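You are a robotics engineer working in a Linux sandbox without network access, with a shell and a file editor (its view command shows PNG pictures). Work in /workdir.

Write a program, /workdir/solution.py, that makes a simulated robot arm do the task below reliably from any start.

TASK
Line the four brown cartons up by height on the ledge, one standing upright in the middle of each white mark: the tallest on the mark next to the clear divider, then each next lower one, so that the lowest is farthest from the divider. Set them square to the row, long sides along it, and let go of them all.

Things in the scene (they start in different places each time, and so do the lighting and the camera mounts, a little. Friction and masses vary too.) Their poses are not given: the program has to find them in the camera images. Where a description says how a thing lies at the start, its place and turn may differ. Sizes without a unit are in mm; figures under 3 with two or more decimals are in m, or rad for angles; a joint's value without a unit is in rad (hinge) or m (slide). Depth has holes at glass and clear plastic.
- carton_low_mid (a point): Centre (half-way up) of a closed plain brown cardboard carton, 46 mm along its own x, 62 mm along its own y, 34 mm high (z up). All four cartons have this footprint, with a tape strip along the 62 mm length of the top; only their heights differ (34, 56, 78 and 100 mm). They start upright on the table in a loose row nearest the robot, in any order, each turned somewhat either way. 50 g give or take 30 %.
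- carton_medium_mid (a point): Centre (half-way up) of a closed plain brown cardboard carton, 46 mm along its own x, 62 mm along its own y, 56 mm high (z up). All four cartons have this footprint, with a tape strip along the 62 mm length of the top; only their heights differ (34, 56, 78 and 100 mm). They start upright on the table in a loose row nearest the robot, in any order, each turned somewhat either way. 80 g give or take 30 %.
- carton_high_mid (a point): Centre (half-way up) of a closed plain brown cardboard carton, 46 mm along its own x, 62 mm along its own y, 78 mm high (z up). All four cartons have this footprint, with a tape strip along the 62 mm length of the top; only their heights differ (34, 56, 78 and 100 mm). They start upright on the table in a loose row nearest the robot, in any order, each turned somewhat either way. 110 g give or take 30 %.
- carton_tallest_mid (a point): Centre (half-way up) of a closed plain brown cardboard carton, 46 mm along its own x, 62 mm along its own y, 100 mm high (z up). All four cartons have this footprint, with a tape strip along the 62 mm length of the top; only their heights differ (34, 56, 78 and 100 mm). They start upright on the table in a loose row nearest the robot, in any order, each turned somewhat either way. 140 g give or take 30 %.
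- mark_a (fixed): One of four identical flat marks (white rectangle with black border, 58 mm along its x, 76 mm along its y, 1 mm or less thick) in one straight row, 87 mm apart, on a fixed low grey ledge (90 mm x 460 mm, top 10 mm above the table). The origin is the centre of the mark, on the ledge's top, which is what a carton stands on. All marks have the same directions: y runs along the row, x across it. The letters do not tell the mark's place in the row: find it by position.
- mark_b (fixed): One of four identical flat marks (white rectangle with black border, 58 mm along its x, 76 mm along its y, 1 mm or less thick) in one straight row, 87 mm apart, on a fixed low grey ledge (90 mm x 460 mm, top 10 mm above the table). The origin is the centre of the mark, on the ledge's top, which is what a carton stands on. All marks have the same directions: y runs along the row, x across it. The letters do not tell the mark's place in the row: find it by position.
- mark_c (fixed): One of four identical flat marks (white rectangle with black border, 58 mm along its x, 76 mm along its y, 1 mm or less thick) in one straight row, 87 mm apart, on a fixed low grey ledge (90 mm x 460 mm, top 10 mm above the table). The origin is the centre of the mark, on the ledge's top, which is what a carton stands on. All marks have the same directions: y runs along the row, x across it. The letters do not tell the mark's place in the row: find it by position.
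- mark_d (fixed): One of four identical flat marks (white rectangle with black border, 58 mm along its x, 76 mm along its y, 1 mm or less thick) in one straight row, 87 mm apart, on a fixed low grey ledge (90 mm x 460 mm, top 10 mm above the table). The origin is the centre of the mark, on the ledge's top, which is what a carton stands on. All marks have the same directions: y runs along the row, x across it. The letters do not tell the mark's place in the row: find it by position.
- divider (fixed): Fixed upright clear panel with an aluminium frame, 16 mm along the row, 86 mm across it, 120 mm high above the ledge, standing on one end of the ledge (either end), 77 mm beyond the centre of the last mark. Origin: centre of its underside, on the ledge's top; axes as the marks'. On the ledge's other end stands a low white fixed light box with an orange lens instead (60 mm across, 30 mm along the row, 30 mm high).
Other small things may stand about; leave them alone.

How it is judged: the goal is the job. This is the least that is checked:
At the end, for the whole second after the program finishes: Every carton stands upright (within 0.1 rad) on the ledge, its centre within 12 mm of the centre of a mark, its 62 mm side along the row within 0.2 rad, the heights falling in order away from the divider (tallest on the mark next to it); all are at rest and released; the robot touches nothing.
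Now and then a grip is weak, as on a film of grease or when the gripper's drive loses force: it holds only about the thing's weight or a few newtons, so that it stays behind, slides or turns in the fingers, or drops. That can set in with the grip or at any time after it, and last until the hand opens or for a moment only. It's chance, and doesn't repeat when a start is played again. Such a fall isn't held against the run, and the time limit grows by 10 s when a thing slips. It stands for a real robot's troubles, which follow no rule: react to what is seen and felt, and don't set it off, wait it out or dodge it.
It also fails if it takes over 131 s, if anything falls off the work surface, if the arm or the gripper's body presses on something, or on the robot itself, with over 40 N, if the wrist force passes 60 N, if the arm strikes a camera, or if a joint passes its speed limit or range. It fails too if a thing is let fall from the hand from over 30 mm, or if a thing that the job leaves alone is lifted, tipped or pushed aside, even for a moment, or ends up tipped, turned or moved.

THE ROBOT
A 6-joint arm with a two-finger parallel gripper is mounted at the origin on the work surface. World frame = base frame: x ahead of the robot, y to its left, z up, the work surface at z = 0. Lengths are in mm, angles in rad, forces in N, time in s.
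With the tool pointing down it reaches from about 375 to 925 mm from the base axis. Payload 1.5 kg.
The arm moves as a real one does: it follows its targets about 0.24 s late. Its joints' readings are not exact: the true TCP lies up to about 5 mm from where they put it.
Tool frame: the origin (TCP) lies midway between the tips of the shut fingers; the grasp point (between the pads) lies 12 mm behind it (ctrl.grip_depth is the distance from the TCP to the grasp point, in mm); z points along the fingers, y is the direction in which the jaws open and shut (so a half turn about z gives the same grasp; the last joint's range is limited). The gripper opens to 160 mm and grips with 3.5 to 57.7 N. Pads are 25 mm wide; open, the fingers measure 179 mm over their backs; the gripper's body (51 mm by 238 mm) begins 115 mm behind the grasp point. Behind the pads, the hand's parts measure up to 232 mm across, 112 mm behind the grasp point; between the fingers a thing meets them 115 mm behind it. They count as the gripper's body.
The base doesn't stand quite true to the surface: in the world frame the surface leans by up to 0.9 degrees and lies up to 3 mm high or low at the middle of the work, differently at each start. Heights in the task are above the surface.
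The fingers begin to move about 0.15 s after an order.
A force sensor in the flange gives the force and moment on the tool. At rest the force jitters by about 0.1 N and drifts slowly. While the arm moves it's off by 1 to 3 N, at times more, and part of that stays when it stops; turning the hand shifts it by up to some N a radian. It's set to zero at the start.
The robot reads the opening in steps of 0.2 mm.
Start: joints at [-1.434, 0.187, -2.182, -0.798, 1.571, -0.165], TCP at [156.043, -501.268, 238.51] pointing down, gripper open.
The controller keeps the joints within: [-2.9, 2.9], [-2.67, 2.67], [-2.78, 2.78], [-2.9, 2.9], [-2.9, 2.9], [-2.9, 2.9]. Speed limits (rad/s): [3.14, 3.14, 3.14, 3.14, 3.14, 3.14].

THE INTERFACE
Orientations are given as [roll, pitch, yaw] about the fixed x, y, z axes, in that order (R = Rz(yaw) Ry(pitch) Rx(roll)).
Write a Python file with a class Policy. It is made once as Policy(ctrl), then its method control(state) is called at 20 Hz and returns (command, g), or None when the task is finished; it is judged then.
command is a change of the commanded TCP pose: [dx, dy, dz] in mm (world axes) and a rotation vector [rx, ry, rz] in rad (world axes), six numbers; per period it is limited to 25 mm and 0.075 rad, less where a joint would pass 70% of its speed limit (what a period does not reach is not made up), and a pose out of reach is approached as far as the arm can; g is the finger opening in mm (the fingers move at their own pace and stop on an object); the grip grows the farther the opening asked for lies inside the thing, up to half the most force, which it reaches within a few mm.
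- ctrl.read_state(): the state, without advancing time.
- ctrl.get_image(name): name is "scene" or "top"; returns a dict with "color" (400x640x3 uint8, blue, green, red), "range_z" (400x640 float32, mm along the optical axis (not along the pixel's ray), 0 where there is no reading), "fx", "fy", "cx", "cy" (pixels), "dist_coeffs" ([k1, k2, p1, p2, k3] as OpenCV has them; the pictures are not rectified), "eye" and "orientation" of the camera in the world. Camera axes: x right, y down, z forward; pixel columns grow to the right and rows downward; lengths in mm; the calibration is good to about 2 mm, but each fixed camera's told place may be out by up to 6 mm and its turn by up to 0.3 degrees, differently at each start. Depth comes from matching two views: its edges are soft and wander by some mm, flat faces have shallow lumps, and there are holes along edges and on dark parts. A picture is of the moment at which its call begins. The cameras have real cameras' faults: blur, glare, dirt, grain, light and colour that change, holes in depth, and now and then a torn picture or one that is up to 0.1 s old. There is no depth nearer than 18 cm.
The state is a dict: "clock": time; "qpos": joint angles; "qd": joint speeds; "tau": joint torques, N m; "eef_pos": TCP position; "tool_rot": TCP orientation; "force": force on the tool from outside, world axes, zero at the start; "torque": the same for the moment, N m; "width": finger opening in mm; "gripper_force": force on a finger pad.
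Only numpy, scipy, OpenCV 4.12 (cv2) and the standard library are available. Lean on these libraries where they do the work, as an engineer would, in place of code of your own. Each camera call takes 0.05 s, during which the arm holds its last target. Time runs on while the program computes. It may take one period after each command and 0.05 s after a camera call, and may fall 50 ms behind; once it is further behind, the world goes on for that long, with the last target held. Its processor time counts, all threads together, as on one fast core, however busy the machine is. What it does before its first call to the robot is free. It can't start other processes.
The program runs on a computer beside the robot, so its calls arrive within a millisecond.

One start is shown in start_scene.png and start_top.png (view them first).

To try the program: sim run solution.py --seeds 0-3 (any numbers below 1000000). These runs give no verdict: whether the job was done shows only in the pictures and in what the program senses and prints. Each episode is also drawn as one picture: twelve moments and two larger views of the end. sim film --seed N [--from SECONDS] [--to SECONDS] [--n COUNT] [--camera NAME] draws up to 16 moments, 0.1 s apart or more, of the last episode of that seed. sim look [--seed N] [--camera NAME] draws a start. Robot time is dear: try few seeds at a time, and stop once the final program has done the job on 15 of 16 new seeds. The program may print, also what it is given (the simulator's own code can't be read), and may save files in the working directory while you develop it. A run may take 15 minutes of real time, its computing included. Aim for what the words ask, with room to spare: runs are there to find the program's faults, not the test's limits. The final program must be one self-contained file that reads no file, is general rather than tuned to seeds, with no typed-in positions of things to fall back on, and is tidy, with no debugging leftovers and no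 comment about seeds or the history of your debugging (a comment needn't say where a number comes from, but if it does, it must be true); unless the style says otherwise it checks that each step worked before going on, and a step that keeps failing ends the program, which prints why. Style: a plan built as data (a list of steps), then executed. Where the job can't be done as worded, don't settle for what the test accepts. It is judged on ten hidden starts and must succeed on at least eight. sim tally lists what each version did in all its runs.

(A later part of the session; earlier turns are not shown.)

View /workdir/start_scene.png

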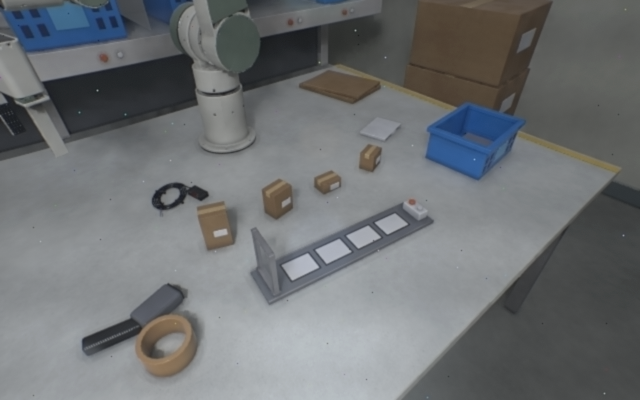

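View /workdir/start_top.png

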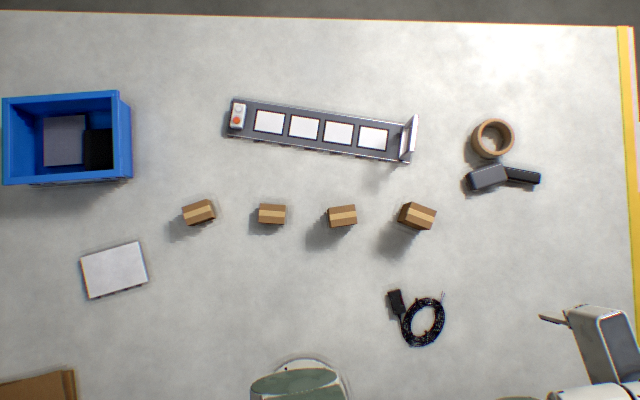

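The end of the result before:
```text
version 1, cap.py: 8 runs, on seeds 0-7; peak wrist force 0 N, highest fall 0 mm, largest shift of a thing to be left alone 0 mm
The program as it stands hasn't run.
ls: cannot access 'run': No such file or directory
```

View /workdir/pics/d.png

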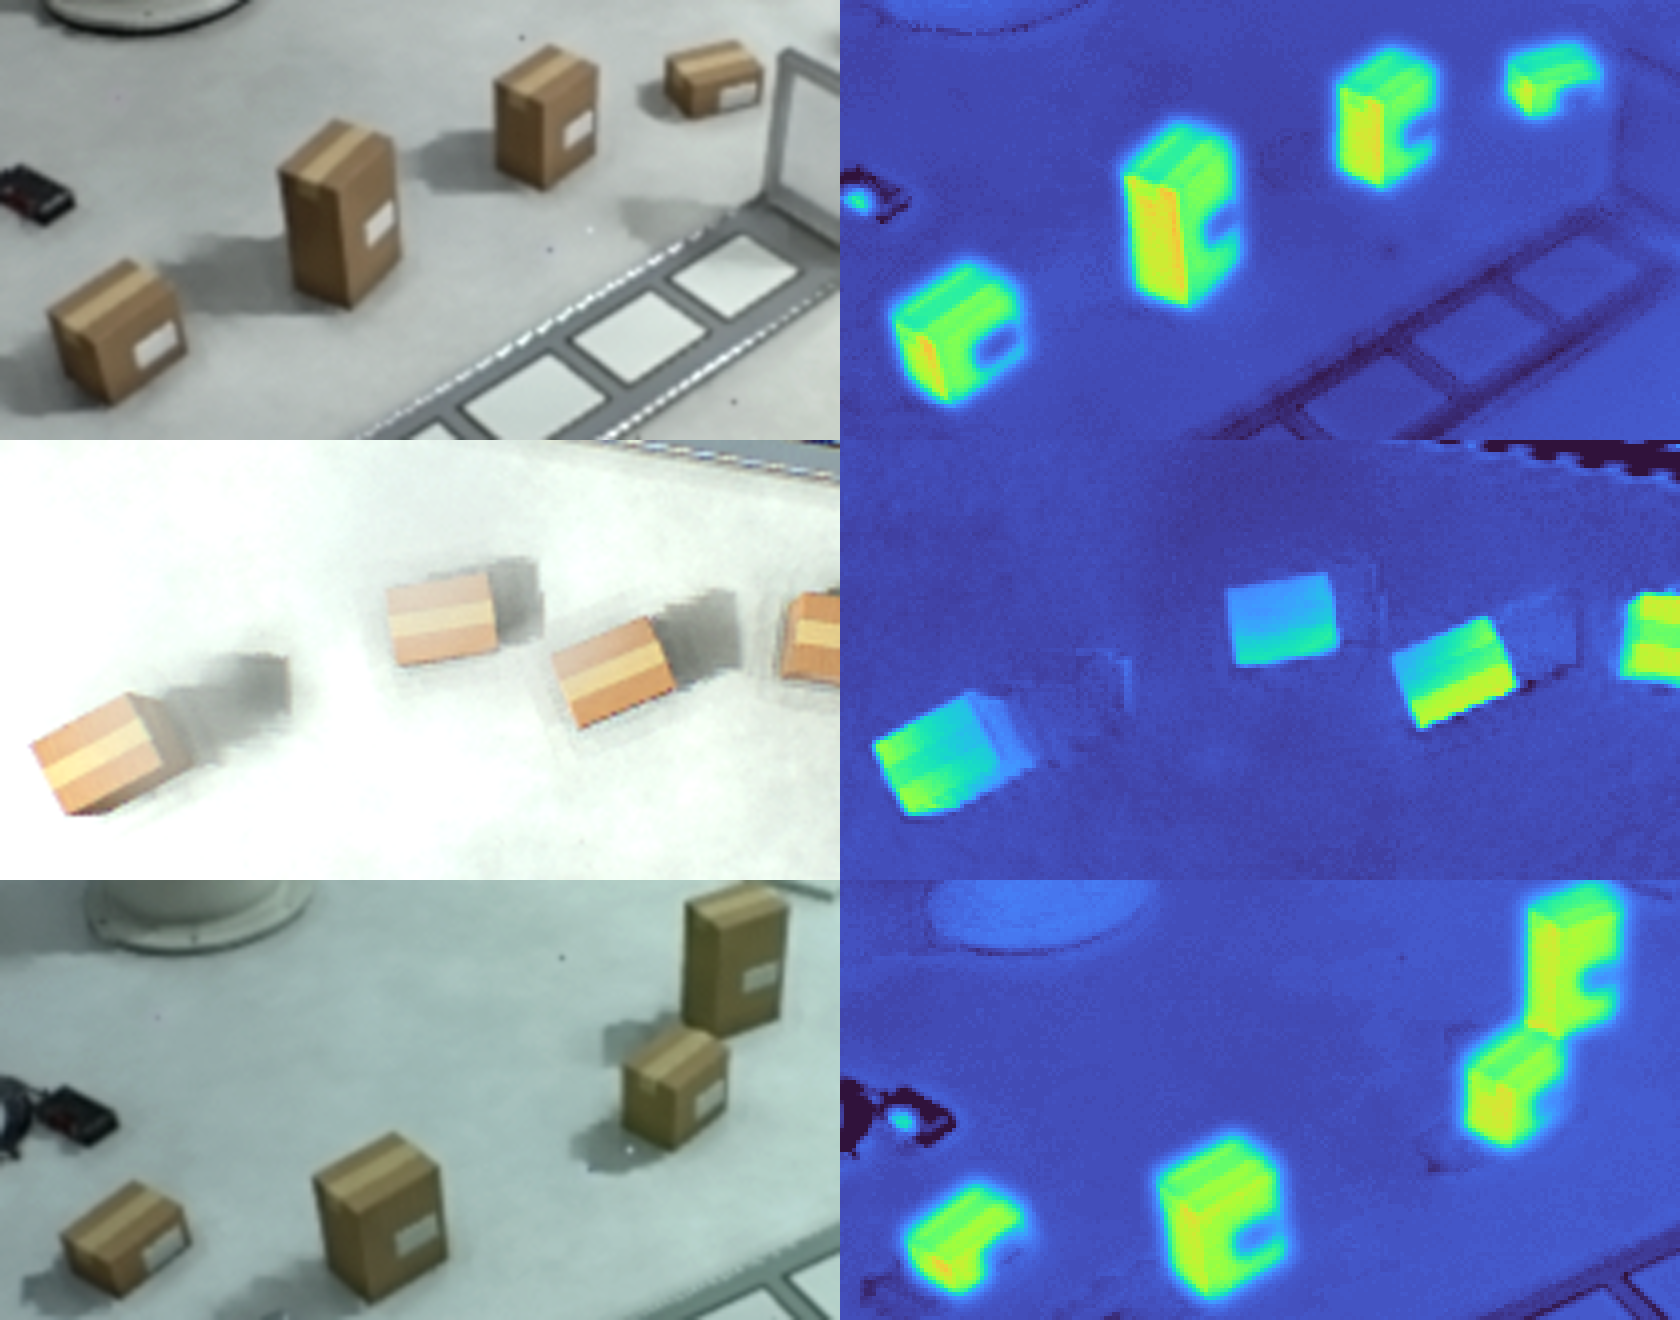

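```bash
cd /workdir; cat > probe.py <<'E'
import pickle, numpy as np
from scipy.spatial.transform import Rotation as R
class Policy:
    def __init__(s, ctrl): s.c=ctrl; s.g=160; s.gen=s.run(); s.log=[]; s.im=[]
    def control(s, st):
        s.st=st; r=next(s.gen,None); s.log.append(dict(st,cp=s.p.copy(),cr=s.r.as_rotvec(),g=s.g))
        if r is None: pickle.dump((s.log,s.im),open('/workdir/data/probe.pkl','wb'))
        return r
    def go(s,p,r):
        d=np.r_[p-s.p,(r*s.r.inv()).as_rotvec()]; s.p,s.r=p,r; return d,s.g
    def mv(s,p,r,T,w=14):
        p0,r0=s.p,s.r; v=(r*r0.inv()).as_rotvec(); n=int(T*20)
        for i in range(1,n+1):
            a=(1-np.cos(np.pi*i/n))/2; yield s.go(p0+a*(np.array(p)-p0),R.from_rotvec(a*v)*r0)
        for i in range(w): yield s.go(s.p,s.r)
    def run(s):
        s.p=s.st['eef_pos'].copy(); s.r=R.from_euler('xyz',s.st['tool_rot'])
        D=R.from_euler('xyz',[np.pi,0,-np.pi/2])
        yield from s.mv([480,-200,230],D,1.6)
        s.g=46
        yield from s.mv([480,-100,230],R.from_rotvec([.78,0,0])*D,1.4)
        yield from s.mv([560,0,230],R.from_rotvec([0,-.5,0])*D,1.4)
        yield from s.mv([500,100,230],R.from_rotvec([-.5,.5,0])*D,1.6)
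        yield from s.mv([400,0,200],D,1.4)
        yield from s.mv([400,0,20],D,1.2)
        s.im.append({k:s.c.get_image(k) for k in('top','scene')})
        f0=s.st['force'][2]
        while s.st['force'][2]-f0<4 and s.p[2]>-20: yield s.go(s.p-[0,0,.6],s.r)
        for i in range(10): yield s.go(s.p,s.r)
        yield from s.mv([400,0,200],D,1.2,0)
        yield from s.mv([680,-200,200],R.from_rotvec([0,0,.9])*D,1.5)
        s.im.append({k:s.c.get_image(k) for k in('top','scene')})
E
sim run probe.py --seeds 0; cat > v3.py <<'E'
import pickle,cv2,numpy as np
from scipy.spatial.transform import Rotation as R
np.set_printoptions(precision=2,suppress=True,linewidth=200)
L,im=pickle.load(open('data/probe.pkl','rb'))
for i,l in enumerate(L):
    if i%5==0 or abs(l['force'][2])>3: print(f"{l['clock']:.2f}",l['cp'],l['eef_pos']-l['cp'],1000*(R.from_euler('xyz',l['tool_rot'])*R.from_rotvec(l['cr']).inv()).as_rotvec(),l['force'],round(l['width'],1),l['qpos'])
cv2.imwrite('pics/d.png',cv2.resize(np.vstack([np.hstack([i[k]['color'] for k in i]) for i in im]),None,fx=1.4,fy=1.4))
E
python3 v3.py
```

View /workdir/pics/d.png

```text
seed 0: ran (20.55 s)
  peaks (forces smoothed over 0.04 s; joint_speed as a share of its limit): {'wrist_N': 41.84, 'joint_speed': 0.67}
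seed 0 drawn, picture: /workdir/pics/film_9_0.png
1 run
0.00 [ 155.99 -494.3   231.1 ] [-0.78 -0.71  0.  ] [ 0.05 -0.    0.73] [0. 0. 0.] 160.0 [-1.43  0.19 -2.19 -0.79  1.57 -0.17]
0.25 [ 182.57 -470.15  231.01] [-25.96 -24.74   1.31] [-1.61 -0.   21.41] [-0.91 -0.41 -1.19] 160.0 [-1.43  0.19 -2.19 -0.79  1.57 -0.16]
0.50 [ 241.05 -417.03  230.81] [-59.85 -60.05   5.97] [-10.88  -0.82  53.3 ] [-0.85 -0.84 -0.17] 160.0 [-1.38  0.16 -2.22 -0.81  1.57 -0.08]
0.75 [ 317.6  -347.5   230.55] [-82.14 -81.62   6.42] [-9.98  0.65 75.26] [-1.41 -0.98  0.4 ] 160.0 [-1.25  0.12 -2.28 -0.82  1.57  0.1 ]
1.00 [ 394.16 -277.97  230.29] [-85.24 -85.65   6.74] [-10.36   2.19  80.3 ] [ 0.42 -0.02 -1.21] 160.0 [-1.05  0.09 -2.31 -0.84  1.57  0.36]
1.25 [ 452.63 -224.86  230.09] [-69.02 -70.05   6.84] [-11.91   3.19  66.98] [ 0.87  0.02 -0.42] 160.0 [-0.83  0.1  -2.3  -0.84  1.56  0.65]
1.50 [ 479.22 -200.71  230.  ] [-36.12 -38.91   6.62] [-13.77   4.04  37.78] [ 1.82  1.18 -0.67] 160.0 [-0.66  0.15 -2.25 -0.83  1.56  0.87]
1.75 [ 480. -200.  230.] [ -6.75 -10.5    6.12] [-15.44   5.04  10.55] [ 2.46  0.89 -1.37] 160.0 [-0.58  0.18 -2.21 -0.82  1.56  0.98]
2.00 [ 480. -200.  230.] [-0.66 -6.95  7.09] [-18.32   3.85   0.44] [ 1.52 -0.4  -0.59] 160.0 [-0.56  0.18 -2.2  -0.82  1.55  1.01]
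2.25 [ 480. -200.  230.] [ 0.38 -6.61  7.33] [-18.75   3.38  -0.76] [ 0.95  0.08 -1.16] 160.0 [-0.56  0.19 -2.19 -0.82  1.55  1.01]
2.50 [ 480.   -192.34  230.  ] [  0.62 -13.64   7.21] [-76.53   3.88  -0.34] [ 0.96 -0.64 -0.76] 155.4 [-0.56  0.19 -2.19 -0.81  1.55  1.01]
2.75 [ 480.   -171.69  230.  ] [  0.85 -26.19   6.43] [-180.89    4.73    2.5 ] [ 1.22 -0.3  -0.51] 108.0 [-0.57  0.18 -2.18 -0.76  1.6   0.99]
3.00 [ 480.  -144.4  230. ] [  0.67 -35.35   6.21] [-250.28    5.1     4.44] [ 1.38 -1.7   0.34] 57.1 [-0.61  0.18 -2.13 -0.62  1.72  0.95]
3.25 [ 480.   -118.83  230.  ] [  0.49 -35.62   6.46] [-251.02    4.5     6.72] [ 1.58 -0.98  1.93] 46.0 [-0.65  0.19 -2.06 -0.44  1.87  0.88]
3.50 [ 480.   -102.81  230.  ] [  0.23 -26.67   6.24] [-179.59    4.8     7.31] [ 1.79 -0.52  1.82] 46.0 [-0.68  0.23 -1.99 -0.26  2.    0.8 ]
3.75 [ 480. -100.  230.] [  0.3  -12.82   6.36] [-69.11   4.84   5.62] [ 1.44 -1.13  1.81] 46.0 [-0.7   0.26 -1.95 -0.13  2.09  0.73]
4.00 [ 480. -100.  230.] [ 0.71 -7.18  7.16] [-26.62   2.78   3.47] [ 0.73 -0.89  2.75] 46.0 [-0.7   0.27 -1.93 -0.09  2.12  0.71]
4.15 [ 480. -100.  230.] [ 0.81 -6.48  7.47] [-21.59   2.13   2.94] [ 0.96 -0.8   3.12] 46.0 [-0.7   0.28 -1.93 -0.08  2.12  0.71]
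4.20 [ 480. -100.  230.] [ 0.82 -6.39  7.49] [-20.82   2.1    2.81] [ 1.31 -1.02  3.13] 46.0 [-0.7   0.28 -1.93 -0.08  2.12  0.71]
4.25 [ 480. -100.  230.] [ 0.82 -6.33  7.49] [-20.27   2.1    2.7 ] [ 1.53 -1.03  3.06] 46.0 [-0.7   0.28 -1.93 -0.08  2.12  0.7 ]
4.30 [ 480. -100.  230.] [ 0.82 -6.3   7.48] [-19.89   2.12   2.6 ] [ 1.48 -1.13  3.06] 46.0 [-0.7   0.28 -1.93 -0.08  2.12  0.7 ]
4.35 [ 480. -100.  230.] [ 0.82 -6.29  7.47] [-19.61   2.15   2.51] [ 1.44 -1.42  3.04] 46.0 [-0.7   0.28 -1.93 -0.08  2.12  0.7 ]
4.40 [480.25 -99.69 230.  ] [ 0.58 -6.59  7.45] [-17.01   3.67   3.04] [ 1.15 -1.12  3.08] 46.0 [-0.7   0.28 -1.93 -0.08  2.12  0.7 ]
4.50 [482.24 -97.19 230.  ] [-1.41 -9.08  7.43] [ 2.21 15.58  7.66] [ 1.66 -1.23  3.01] 46.0 [-0.7   0.28 -1.93 -0.08  2.12  0.7 ]
4.55 [483.96 -95.05 230.  ] [ -3.12 -11.21   7.44] [18.61 25.79 11.71] [ 1.43 -0.9   3.03] 46.0 [-0.7   0.28 -1.93 -0.08  2.12  0.7 ]
4.70 [491.72 -85.36 230.  ] [ -9.   -21.02   7.06] [79.13 64.16 23.92] [ 1.1  -1.91  3.08] 46.0 [-0.7   0.27 -1.95 -0.11  2.12  0.72]
4.75 [495.06 -81.17 230.  ] [-11.28 -23.8    6.96] [100.65  77.88  28.95] [ 1.16 -2.5   3.02] 46.0 [-0.7   0.26 -1.96 -0.13  2.12  0.73]
5.00 [515.52 -55.6  230.  ] [-19.62 -36.03   6.51] [185.33 133.75  49.46] [ 1.35 -1.93  2.63] 46.0 [-0.65  0.21 -2.09 -0.38  2.11  0.83]
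5.25 [537.36 -28.31 230.  ] [-21.5  -40.17   5.21] [208.9  154.61  56.34] [ 0.71 -2.78  2.21] 46.0 [-0.55  0.18 -2.29 -0.83  2.05  1.  ]
5.35 [544.94 -18.83 230.  ] [-19.92 -39.04   5.44] [198.97 149.13  54.25] [ 1.52 -0.58  3.34] 46.0 [-0.5   0.2  -2.36 -1.04  2.    1.08]
5.50 [553.87  -7.66 230.  ] [-16.14 -33.93   5.11] [165.95 129.28  45.24] [ 0.45 -0.76  1.31] 46.0 [-0.42  0.26 -2.44 -1.35  1.92  1.19]
5.75 [560.   0. 230.] [ -5.68 -18.61   5.84] [69.93 63.62 18.67] [ 1.4  -0.08  1.15] 46.0 [-0.28  0.39 -2.51 -1.73  1.76  1.32]
6.00 [560.   0. 230.] [ 1.46 -7.72  7.18] [ 1.65 13.42 -1.26] [1.98 0.45 0.92] 46.0 [-0.22  0.46 -2.52 -1.89  1.67  1.38]
6.25 [560.   0. 230.] [ 1.43 -7.17  8.28] [-12.59   3.58  -8.36] [ 1.33 -0.32  0.51] 46.0 [-0.21  0.47 -2.52 -1.92  1.65  1.39]
6.50 [559.86   0.24 230.  ] [ 1.08 -7.08  7.79] [-13.25   1.31  -8.63] [ 1.66 -0.11  0.69] 46.0 [-0.21  0.48 -2.53 -1.92  1.65  1.39]
6.75 [554.94   8.43 230.  ] [  4.3  -14.74   5.53] [ 24.06 -68.92   0.48] [ 1.18 -0.6   0.58] 46.0 [-0.2   0.47 -2.53 -1.91  1.64  1.39]
7.00 [544.14  26.43 230.  ] [ 10.56 -25.6    3.9 ] [  78.66 -172.85   14.3 ] [ 1.26 -0.61  0.2 ] 46.0 [-0.16  0.4  -2.49 -1.74  1.58  1.42]
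7.25 [530.  50. 230.] [ 15.66 -32.     2.47] [ 117.71 -243.87   24.71] [ 1.19 -1.01 -1.24] 46.0 [-0.07  0.3  -2.37 -1.36  1.45  1.5 ]
7.50 [515.86  73.57 230.  ] [ 17.02 -32.24   1.48] [ 126.55 -255.82   28.25] [ 1.74 -0.67 -1.01] 46.0 [ 0.04  0.25 -2.17 -0.87  1.32  1.62]
7.75 [505.06  91.57 230.  ] [ 13.79 -26.68   2.55] [ 100.68 -205.94   25.51] [ 0.85 -0.83 -2.43] 46.0 [ 0.13  0.3  -1.92 -0.4   1.24  1.74]
7.95 [500.58  99.04 230.  ] [  8.3  -18.92   2.99] [  59.05 -126.56   18.84] [ 0.62 -0.78 -3.  ] 46.0 [ 0.18  0.38 -1.74 -0.1   1.21  1.83]
8.00 [500.14  99.76 230.  ] [  6.68 -16.63   3.09] [  46.61 -102.89   16.58] [ 0.42 -0.99 -3.37] 46.0 [ 0.18  0.4  -1.7  -0.04  1.21  1.84]
8.05 [500. 100. 230.] [  5.01 -14.22   3.18] [ 33.63 -78.15  14.11] [ 0.95 -0.49 -4.22] 46.0 [ 0.19  0.42 -1.67  0.01  1.21  1.86]
8.10 [500. 100. 230.] [  3.43 -11.98   3.25] [ 21.42 -54.95  11.75] [ 1.09 -0.64 -3.44] 46.0 [ 0.2   0.44 -1.64  0.05  1.2   1.87]
8.15 [500. 100. 230.] [  2.12 -10.14   3.31] [ 11.34 -35.9    9.85] [ 0.29 -1.28 -3.85] 46.0 [ 0.2   0.45 -1.61  0.09  1.2   1.88]
8.20 [500. 100. 230.] [ 1.08 -8.73  3.37] [  3.47 -21.16   8.39] [ 0.44 -1.28 -3.84] 46.0 [ 0.21  0.46 -1.59  0.12  1.2   1.89]
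8.25 [500. 100. 230.] [ 0.26 -7.76  3.46] [ -2.35 -10.48   7.31] [ 0.36 -1.87 -3.54] 46.0 [ 0.21  0.47 -1.58  0.13  1.2   1.89]
8.30 [500. 100. 230.] [-0.4  -7.18  3.62] [-6.59 -3.06  6.57] [ 0.69 -1.45 -4.07] 46.0 [ 0.21  0.47 -1.57  0.15  1.2   1.9 ]
8.35 [500. 100. 230.] [-0.88 -6.95  3.99] [-9.8   1.93  6.16] [-0.16 -2.05 -3.52] 46.0 [ 0.21  0.48 -1.56  0.16  1.2   1.9 ]
8.40 [500. 100. 230.] [-0.87 -6.85  4.69] [-11.89   4.24   5.81] [-0.06 -1.87 -3.92] 46.0 [ 0.21  0.48 -1.56  0.17  1.2   1.9 ]
8.45 [500. 100. 230.] [-0.49 -6.77  5.54] [-13.12   4.67   5.55] [ 0.19 -1.35 -3.36] 46.0 [ 0.21  0.48 -1.55  0.17  1.2   1.9 ]
8.50 [500. 100. 230.] [-0.13 -6.7   6.25] [-13.85   4.63   5.35] [ 0.76 -1.33 -3.83] 46.0 [ 0.21  0.48 -1.55  0.17  1.2   1.9 ]
8.55 [500. 100. 230.] [ 0.08 -6.68  6.71] [-14.36   4.75   5.19] [ 0.13 -1.45 -4.02] 46.0 [ 0.21  0.48 -1.55  0.17  1.2   1.9 ]
8.60 [500. 100. 230.] [ 0.16 -6.67  6.97] [-14.75   5.05   5.11] [ 0.32 -1.63 -3.87] 46.0 [ 0.21  0.48 -1.55  0.18  1.2   1.9 ]
8.65 [500. 100. 230.] [ 0.2  -6.67  7.09] [-15.05   5.38   5.08] [ 0.33 -1.92 -4.2 ] 46.0 [ 0.21  0.48 -1.55  0.18  1.2   1.9 ]
8.70 [500. 100. 230.] [ 0.25 -6.66  7.16] [-15.26   5.59   5.09] [ 0.33 -1.54 -4.04] 46.0 [ 0.21  0.48 -1.55  0.18  1.2   1.9 ]
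8.75 [500. 100. 230.] [ 0.32 -6.64  7.2 ] [-15.41   5.7    5.13] [ 0.11 -1.58 -4.25] 46.0 [ 0.21  0.48 -1.55  0.18  1.2   1.9 ]
8.80 [499.69  99.69 229.91] [ 0.71 -6.3   7.34] [-17.08   7.29   5.17] [ 0.34 -1.68 -3.95] 46.0 [ 0.21  0.48 -1.55  0.18  1.2   1.9 ]
8.85 [498.75  98.75 229.62] [ 1.71 -5.34  7.65] [-21.86  11.99   5.2 ] [ 0.3  -1.51 -4.14] 46.0 [ 0.21  0.48 -1.55  0.18  1.2   1.9 ]
8.90 [497.19  97.19 229.16] [ 3.31 -3.76  8.13] [-29.66  19.68   5.2 ] [-0.03 -1.53 -4.19] 46.0 [ 0.21  0.48 -1.55  0.18  1.2   1.9 ]
8.95 [495.05  95.05 228.51] [ 5.44 -1.63  8.78] [-40.41  30.42   5.14] [-0.23 -1.43 -3.89] 46.0 [ 0.21  0.48 -1.55  0.18  1.2   1.9 ]
9.00 [492.34  92.34 227.7 ] [8.32 1.08 9.42] [-53.27  42.94   5.79] [ 0.46 -1.58 -3.86] 46.0 [ 0.21  0.48 -1.55  0.18  1.2   1.9 ]
9.05 [489.09  89.09 226.73] [11.31  4.31  9.94] [-66.76  56.36   6.78] [ 0.27 -1.59 -4.33] 46.0 [ 0.21  0.48 -1.55  0.17  1.2   1.9 ]
9.10 [485.36  85.36 225.61] [14.09  7.56 10.56] [-80.43  70.51   7.21] [ 0.39 -0.57 -4.15] 46.0 [ 0.21  0.47 -1.57  0.16  1.2   1.9 ]
9.15 [481.17  81.17 224.35] [16.84 10.33 11.35] [-94.54  84.62   7.15] [ 1.02 -0.81 -3.76] 46.0 [ 0.21  0.46 -1.58  0.14  1.2   1.89]
9.20 [476.6   76.6  222.98] [19.61 13.   12.22] [-108.11   98.13    6.93] [ 0.98 -1.35 -3.97] 46.0 [ 0.2   0.45 -1.61  0.11  1.21  1.88]
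9.25 [471.69  71.69 221.51] [22.3  15.62 13.11] [-120.66  110.66    6.66] [ 0.95 -0.7  -3.43] 46.0 [ 0.2   0.43 -1.64  0.08  1.21  1.87]
9.30 [466.51  66.51 219.95] [24.79 17.95 13.98] [-132.16  122.11    6.3 ] [ 1.07 -0.93 -3.97] 46.0 [ 0.19  0.41 -1.67  0.05  1.22  1.86]
9.35 [461.13  61.13 218.34] [26.99 19.97 14.76] [-142.32  132.31    5.83] [ 1.79 -0.74 -3.91] 46.0 [ 0.18  0.39 -1.71  0.01  1.22  1.84]
9.50 [444.4   44.4  213.32] [31.52 24.   16.54] [-162.98  153.75    4.14] [ 0.69 -0.37 -3.19] 46.0 [ 0.14  0.31 -1.85 -0.15  1.25  1.78]
9.55 [438.87  38.87 211.66] [32.28 24.58 16.91] [-166.28  157.36    3.53] [ 1.24 -0.38 -3.11] 46.0 [ 0.13  0.28 -1.9  -0.21  1.26  1.76]
9.75 [418.83  18.83 205.65] [31.23 22.94 16.95] [-160.7   152.97    1.19] [ 0.91 -1.27 -2.16] 46.0 [ 0.05  0.17 -2.12 -0.45  1.33  1.65]
10.00 [402.81   2.81 200.84] [21.3  12.92 14.25] [-115.78  106.91   -0.81] [ 1.07 -0.09 -1.88] 46.0 [-0.08  0.06 -2.36 -0.74  1.43  1.5 ]
10.25 [400.   0. 200.] [ 6.41 -1.56 10.32] [-48.72  34.91  -1.93] [ 0.18 -0.64 -0.52] 46.0 [-0.18  0.01 -2.5  -0.91  1.52  1.39]
10.50 [400.   0. 200.] [ 2.1  -6.09  9.03] [-22.72   6.18  -0.55] [ 1.62  0.14 -0.43] 46.0 [-0.22 -0.   -2.54 -0.97  1.55  1.36]
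10.75 [400.   0. 200.] [ 1.26 -6.29  8.13] [-18.24   3.42   0.34] [ 1.09 -0.01 -0.36] 46.0 [-0.22 -0.   -2.55 -0.98  1.55  1.35]
11.00 [400.     0.   193.15] [ 0.83 -6.44 14.38] [-17.35   4.12  -0.12] [ 1.87  0.04 -0.75] 46.0 [-0.22  0.   -2.55 -0.98  1.55  1.35]
11.25 [400.   0. 155.] [ 2.01 -6.71 46.12] [-18.12   0.09  -0.2 ] [ 1.28 -0.28  0.38] 46.0 [-0.22  0.03 -2.56 -1.02  1.55  1.35]
11.50 [400.     0.    98.25] [ 3.53 -7.04 69.2 ] [-18.32  -0.83  -0.19] [ 1.26 -0.31 -1.  ] 46.0 [-0.22  0.17 -2.61 -1.22  1.55  1.35]
11.75 [400.     0.    46.36] [ 4.65 -7.36 66.83] [-17.72   1.78  -0.34] [ 1.63 -1.3  -0.21] 46.0 [-0.22  0.43 -2.67 -1.53  1.55  1.35]
12.00 [400.     0.    20.77] [ 3.86 -7.37 39.42] [-16.8    5.92  -0.76] [ 1.66 -0.85 -1.34] 46.0 [-0.22  0.71 -2.69 -1.82  1.55  1.35]
12.25 [400.   0.  20.] [ 1.5  -6.84 10.52] [-16.11   8.96  -0.74] [ 1.28  0.35 -0.95] 46.0 [-0.22  0.86 -2.68 -1.97  1.55  1.35]
12.50 [400.   0.  20.] [ 2.51 -7.01  8.12] [-17.73   1.68  -0.66] [ 1.81 -0.16 -0.22] 46.0 [-0.22  0.88 -2.68 -2.    1.55  1.35]
12.75 [400.   0.  20.] [ 1.46 -6.77  7.91] [-17.48   2.59  -0.67] [ 1.25 -0.25 -0.24] 46.0 [-0.22  0.88 -2.69 -2.    1.55  1.35]
13.10 [400.   0.  17.] [ 0.89 -6.63 10.26] [-17.23   3.69  -0.65] [ 1.88 -0.14 -0.68] 46.0 [-0.22  0.89 -2.69 -2.    1.55  1.35]
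13.35 [400.   0.  14.] [-0.05 -6.42 10.55] [-16.77   5.73  -0.63] [ 1.15 -0.5  -0.11] 46.0 [-0.22  0.9  -2.69 -2.01  1.55  1.35]
13.60 [400.   0.  11.] [ 0.49 -6.55 10.69] [-16.99   4.77  -0.65] [ 1.11 -0.45 -0.34] 46.0 [-0.22  0.91 -2.68 -2.02  1.55  1.35]
13.85 [400.   0.   8.] [ 0.64 -6.58 10.75] [-17.06   4.47  -0.65] [ 1.4  -0.21 -0.22] 46.0 [-0.22  0.93 -2.68 -2.04  1.55  1.35]
14.10 [400.   0.   5.] [ 0.69 -6.59 10.77] [-17.08   4.37  -0.66] [0.99 0.03 0.23] 46.0 [-0.22  0.94 -2.68 -2.05  1.55  1.35]
14.35 [400.   0.   2.] [ 0.7  -6.6  10.77] [-17.08   4.35  -0.66] [ 1.38 -0.43 -0.23] 46.0 [-0.22  0.95 -2.68 -2.06  1.55  1.35]
14.60 [400.   0.  -1.] [ 0.71 -6.6  10.77] [-17.09   4.34  -0.65] [ 1.43 -0.1  -0.26] 46.0 [-0.22  0.97 -2.67 -2.07  1.55  1.35]
14.85 [400.   0.  -4.] [ 0.7  -6.59 10.78] [-17.09   4.34  -0.65] [ 1.38 -0.64 -0.4 ] 46.0 [-0.22  0.98 -2.67 -2.08  1.55  1.35]
15.10 [400.   0.  -7.] [ 0.7  -6.5  10.77] [-17.08   4.34  -0.41] [ 1.53  0.03 -0.06] 46.0 [-0.22  1.   -2.67 -2.09  1.55  1.35]
15.25 [400.    0.   -8.2] [ 0.79 -6.52 10.72] [-17.46   3.1    0.08] [-3.38  0.28  9.44] 46.0 [-0.22  1.   -2.67 -2.1   1.55  1.35]
15.30 [400.    0.   -8.2] [ 0.82 -6.53 10.62] [-17.83   2.     0.31] [-6.15  0.29 15.66] 46.0 [-0.22  1.01 -2.67 -2.11  1.55  1.35]
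15.35 [400.    0.   -8.2] [ 0.83 -6.53 10.56] [-18.05   0.95   0.33] [-8.92  0.53 22.07] 46.0 [-0.22  1.01 -2.67 -2.11  1.55  1.35]
15.40 [400.    0.   -8.2] [ 0.83 -6.53 10.52] [-18.41   0.04   0.4 ] [-11.12   1.17  27.31] 46.0 [-0.22  1.01 -2.67 -2.11  1.55  1.35]
15.45 [400.    0.   -8.2] [ 0.84 -6.53 10.5 ] [-18.7   -0.63   0.46] [-12.54   1.68  31.81] 46.0 [-0.22  1.01 -2.67 -2.11  1.55  1.35]
15.50 [400.    0.   -8.2] [ 0.84 -6.53 10.48] [-18.95  -1.06   0.51] [-13.56   1.32  34.09] 46.0 [-0.22  1.01 -2.67 -2.12  1.55  1.35]
15.55 [400.    0.   -8.2] [ 0.84 -6.53 10.48] [-19.07  -1.34   0.53] [-14.47   1.35  35.63] 46.0 [-0.22  1.01 -2.67 -2.12  1.55  1.35]
15.60 [400.    0.   -8.2] [ 0.84 -6.53 10.47] [-19.17  -1.51   0.56] [-14.95   1.2   37.09] 46.0 [-0.22  1.01 -2.67 -2.12  1.55  1.35]
15.65 [400.    0.   -8.2] [ 0.84 -6.53 10.47] [-19.23  -1.62   0.56] [-14.83   1.52  37.38] 46.0 [-0.22  1.01 -2.67 -2.12  1.55  1.35]
15.70 [400.    0.   -8.2] [ 0.84 -6.53 10.47] [-19.26  -1.69   0.57] [-15.36   1.81  37.92] 46.0 [-0.22  1.01 -2.67 -2.12  1.55  1.35]
15.75 [400.     0.    -7.31] [ 0.84 -6.53  9.58] [-19.28  -1.74   0.58] [-15.13   1.67  37.74] 46.0 [-0.22  1.01 -2.67 -2.12  1.55  1.35]
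15.80 [400.     0.    -4.65] [ 0.84 -6.53  6.92] [-19.3   -1.76   0.58] [-15.47   1.91  38.05] 46.0 [-0.22  1.01 -2.67 -2.12  1.55  1.35]
15.85 [400.     0.    -0.28] [ 0.84 -6.53  2.54] [-19.31  -1.78   0.57] [-15.42   2.1   38.47] 46.0 [-0.22  1.01 -2.67 -2.12  1.55  1.35]
15.90 [400.     0.     5.75] [ 0.85 -6.53 -3.48] [-19.3   -1.77   0.58] [-15.12   1.78  37.72] 46.0 [-0.22  1.01 -2.67 -2.12  1.55  1.35]
15.95 [400.     0.    13.31] [  0.84  -6.53 -11.01] [-19.04  -1.11   0.52] [-12.49   1.62  30.71] 46.0 [-0.22  1.01 -2.67 -2.12  1.55  1.35]
16.00 [400.     0.    22.29] [  0.81  -6.52 -19.86] [-18.24   1.27   0.32] [-4.7   0.02 12.89] 46.0 [-0.22  1.01 -2.67 -2.11  1.55  1.35]
16.10 [400.     0.    43.85] [  0.24  -6.36 -37.84] [-16.44   7.57  -0.17] [ 1.52 -0.33 -1.88] 46.0 [-0.22  0.98 -2.67 -2.08  1.55  1.35]
16.35 [400.     0.   109.49] [  0.64  -6.46 -64.91] [-15.96   9.43  -0.21] [ 1.28 -0.9  -1.47] 46.0 [-0.22  0.79 -2.69 -1.9   1.55  1.35]
16.60 [400.     0.   169.51] [  0.77  -6.44 -63.22] [-16.28   8.14  -0.07] [ 1.15 -0.61 -0.57] 46.0 [-0.22  0.46 -2.68 -1.57  1.55  1.35]
16.85 [400.     0.   199.11] [  0.77  -6.34 -32.79] [-17.44   2.76   0.11] [ 1.44 -0.23  0.31] 46.0 [-0.22  0.17 -2.62 -1.22  1.55  1.35]
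17.10 [412.1   -8.65 200.  ] [-12.74   2.62  -0.07] [-17.82   0.85 -37.99] [1.72 0.02 0.28] 46.0 [-0.22  0.02 -2.57 -1.03  1.55  1.35]
17.35 [457.71 -41.22 200.  ] [-46.67  27.36   5.92] [ -17.29    3.13 -143.23] [ 0.76  0.04 -0.63] 46.0 [-0.23  0.03 -2.53 -0.99  1.55  1.3 ]
17.60 [525.37 -89.55 200.  ] [-74.08  47.22   5.94] [ -17.06    3.67 -230.44] [-0.23  0.99 -1.8 ] 46.0 [-0.27  0.12 -2.42 -0.97  1.55  1.12]
17.85 [ 596.94 -140.67  200.  ] [-81.89  53.33   5.2 ] [ -16.      1.95 -258.14] [-0.41  1.38 -1.35] 46.0 [-0.33  0.26 -2.23 -0.92  1.55  0.87]
18.10 [ 653.26 -180.9   200.  ] [-68.25  43.42   3.57] [ -14.04    0.32 -216.62] [-2.41 -0.27 -0.77] 46.0 [-0.37  0.4  -2.01 -0.84  1.56  0.6 ]
18.35 [ 679.23 -199.45  200.  ] [-37.03  20.41   1.59] [ -11.92   -0.5  -116.83] [-2.03 -0.15 -0.13] 46.0 [-0.4   0.52 -1.8  -0.76  1.56  0.39]
18.60 [ 680. -200.  200.] [-8.48 -0.62  0.21] [-10.51  -0.46 -23.71] [-3.46 -0.23 -0.73] 46.0 [-0.41  0.59 -1.68 -0.7   1.56  0.28]
18.85 [ 680. -200.  200.] [-0.93 -5.14  5.61] [-13.11  -8.26  -2.69] [-3.17 -0.27 -0.34] 46.0 [-0.41  0.59 -1.66 -0.69  1.56  0.26]
19.10 [ 680. -200.  200.] [ 0.21 -6.1   7.  ] [-13.79  -9.95  -0.48] [-2.91 -0.25 -0.71] 46.0 [-0.41  0.59 -1.65 -0.69  1.56  0.26]
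```

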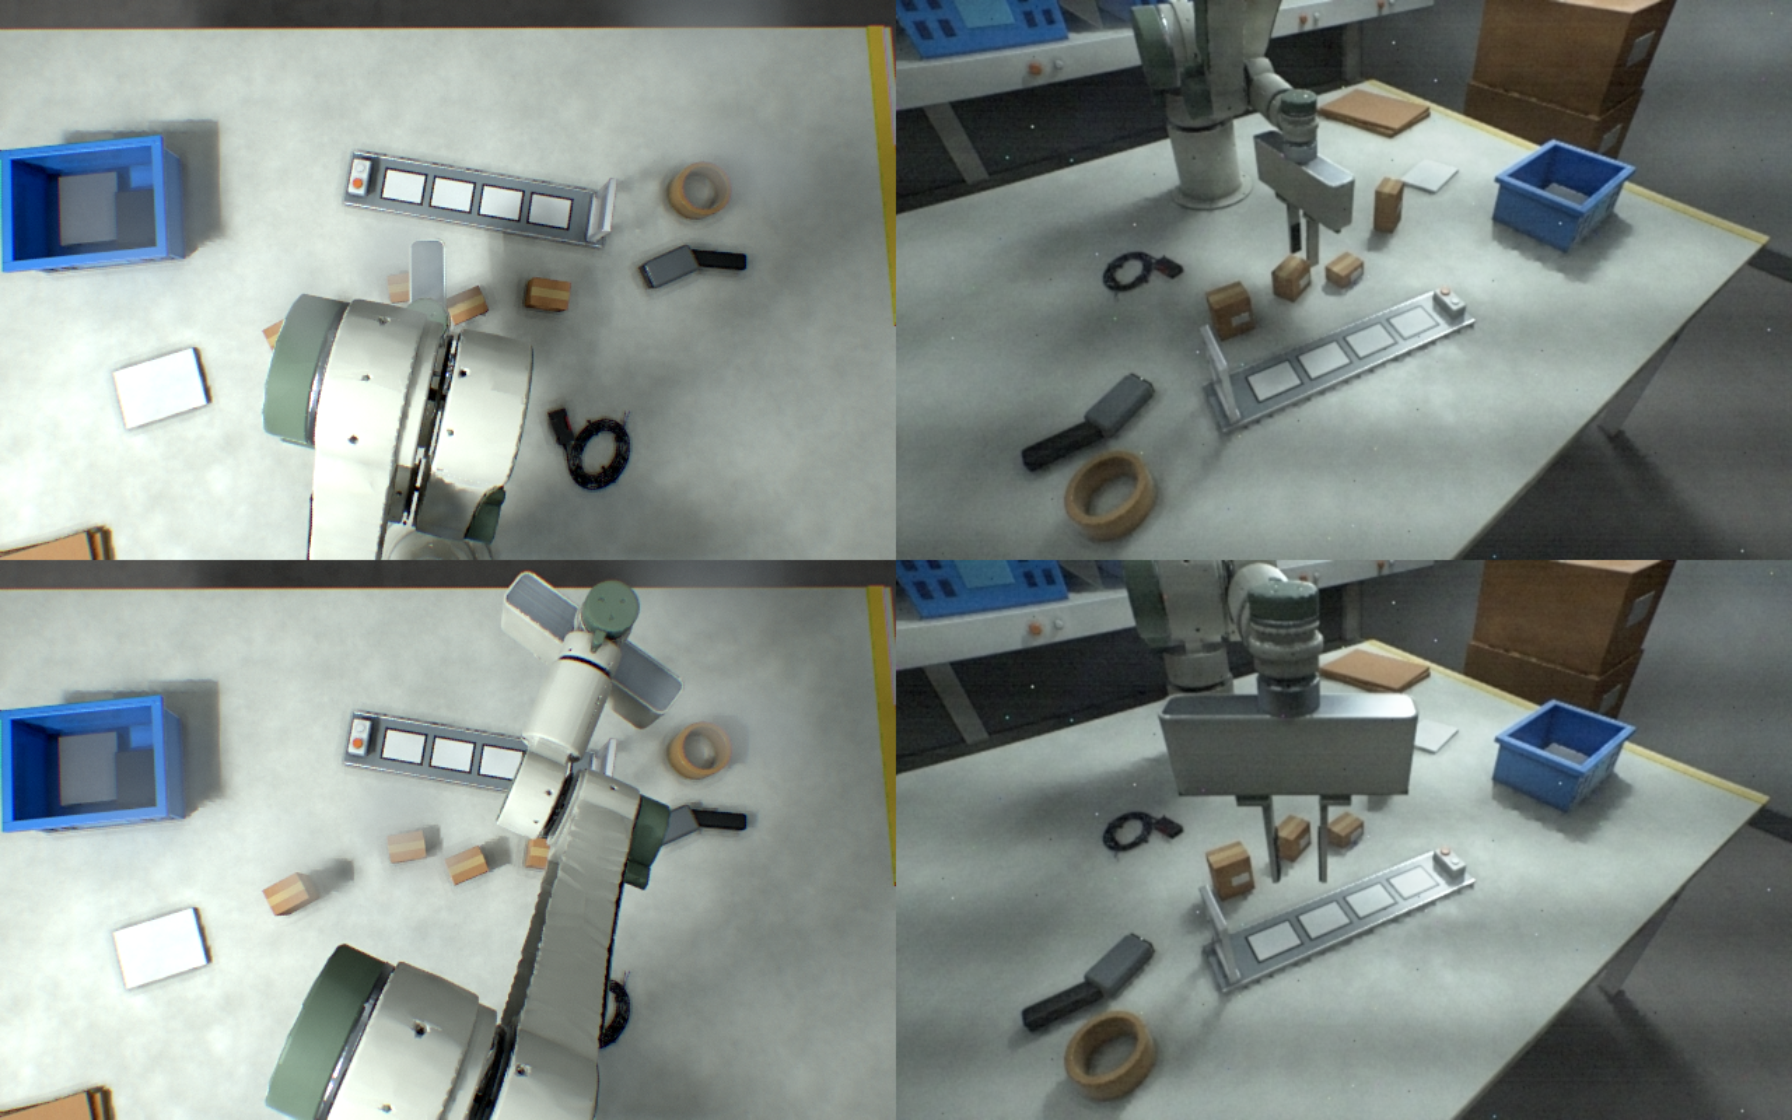

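```bash
cd /workdir; cat > kin.py <<'E'
import pickle,numpy as np
from scipy.spatial.transform import Rotation as R
np.set_printoptions(precision=3,suppress=True,linewidth=200)
L,_=pickle.load(open('data/probe.pkl','rb'))
A=[];b=[]
for i,l in enumerate(L):
    q=l['qpos'];M=R.from_euler('xyz',l['tool_rot']).as_matrix()
    e=np.array([np.cos(q[0]),np.sin(q[0]),0]);n=np.array([-e[1],e[0],0]);z=np.array([0,0,1.])
    d=lambda a:e*np.sin(a)+z*np.cos(a)
    w=d(q[1]-q[2]+q[3])
    A.append(np.c_[z,d(q[1]),d(q[1]-q[2]),n,w,M[:,2]]);b.append(l['eef_pos'])
    if i%45==0: print(q[4:],np.arccos(-n@M[:,2]),w@M, np.cross(M[:,2],n)@w)
A=np.vstack(A);b=np.hstack(b);x=np.linalg.lstsq(A,b)[0];print(x,np.abs(A@x-b).max())
E
python3 kin.py
```

```text
[ 1.571 -0.165] 1.5708243428096533 [ 0.986  0.164 -0.   ] 0.9999999996075515
[1.553 1.009] 1.5531326465486817 [ 0.533 -0.846 -0.   ] 0.9998440012561831
[2.122 0.704] 2.1215994673839385 [ 0.762 -0.648  0.   ] 0.8521044558217277
[1.645 1.392] 1.6447456672461496 [ 0.178 -0.984 -0.   ] 0.9972669933190729
[1.196 1.904] 1.1964882317917458 [-0.327 -0.945  0.   ] 0.9307608249530543
[1.553 1.35 ] 1.5530969321308525 [ 0.219 -0.976 -0.   ] 0.9998433698032703
[1.553 1.35 ] 1.553175128804641 [ 0.219 -0.976 -0.   ] 0.9998447507079173
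[1.552 1.35 ] 1.5523486639880777 [ 0.219 -0.976  0.   ] 0.9998298466940599
[1.557 0.605] 1.5571747361871138 [ 0.823 -0.568 -0.   ] 0.9999072275691467
[339.56 420.47 333.94  86.33 206.47 275.17] 1.0800249583553523e-12
```

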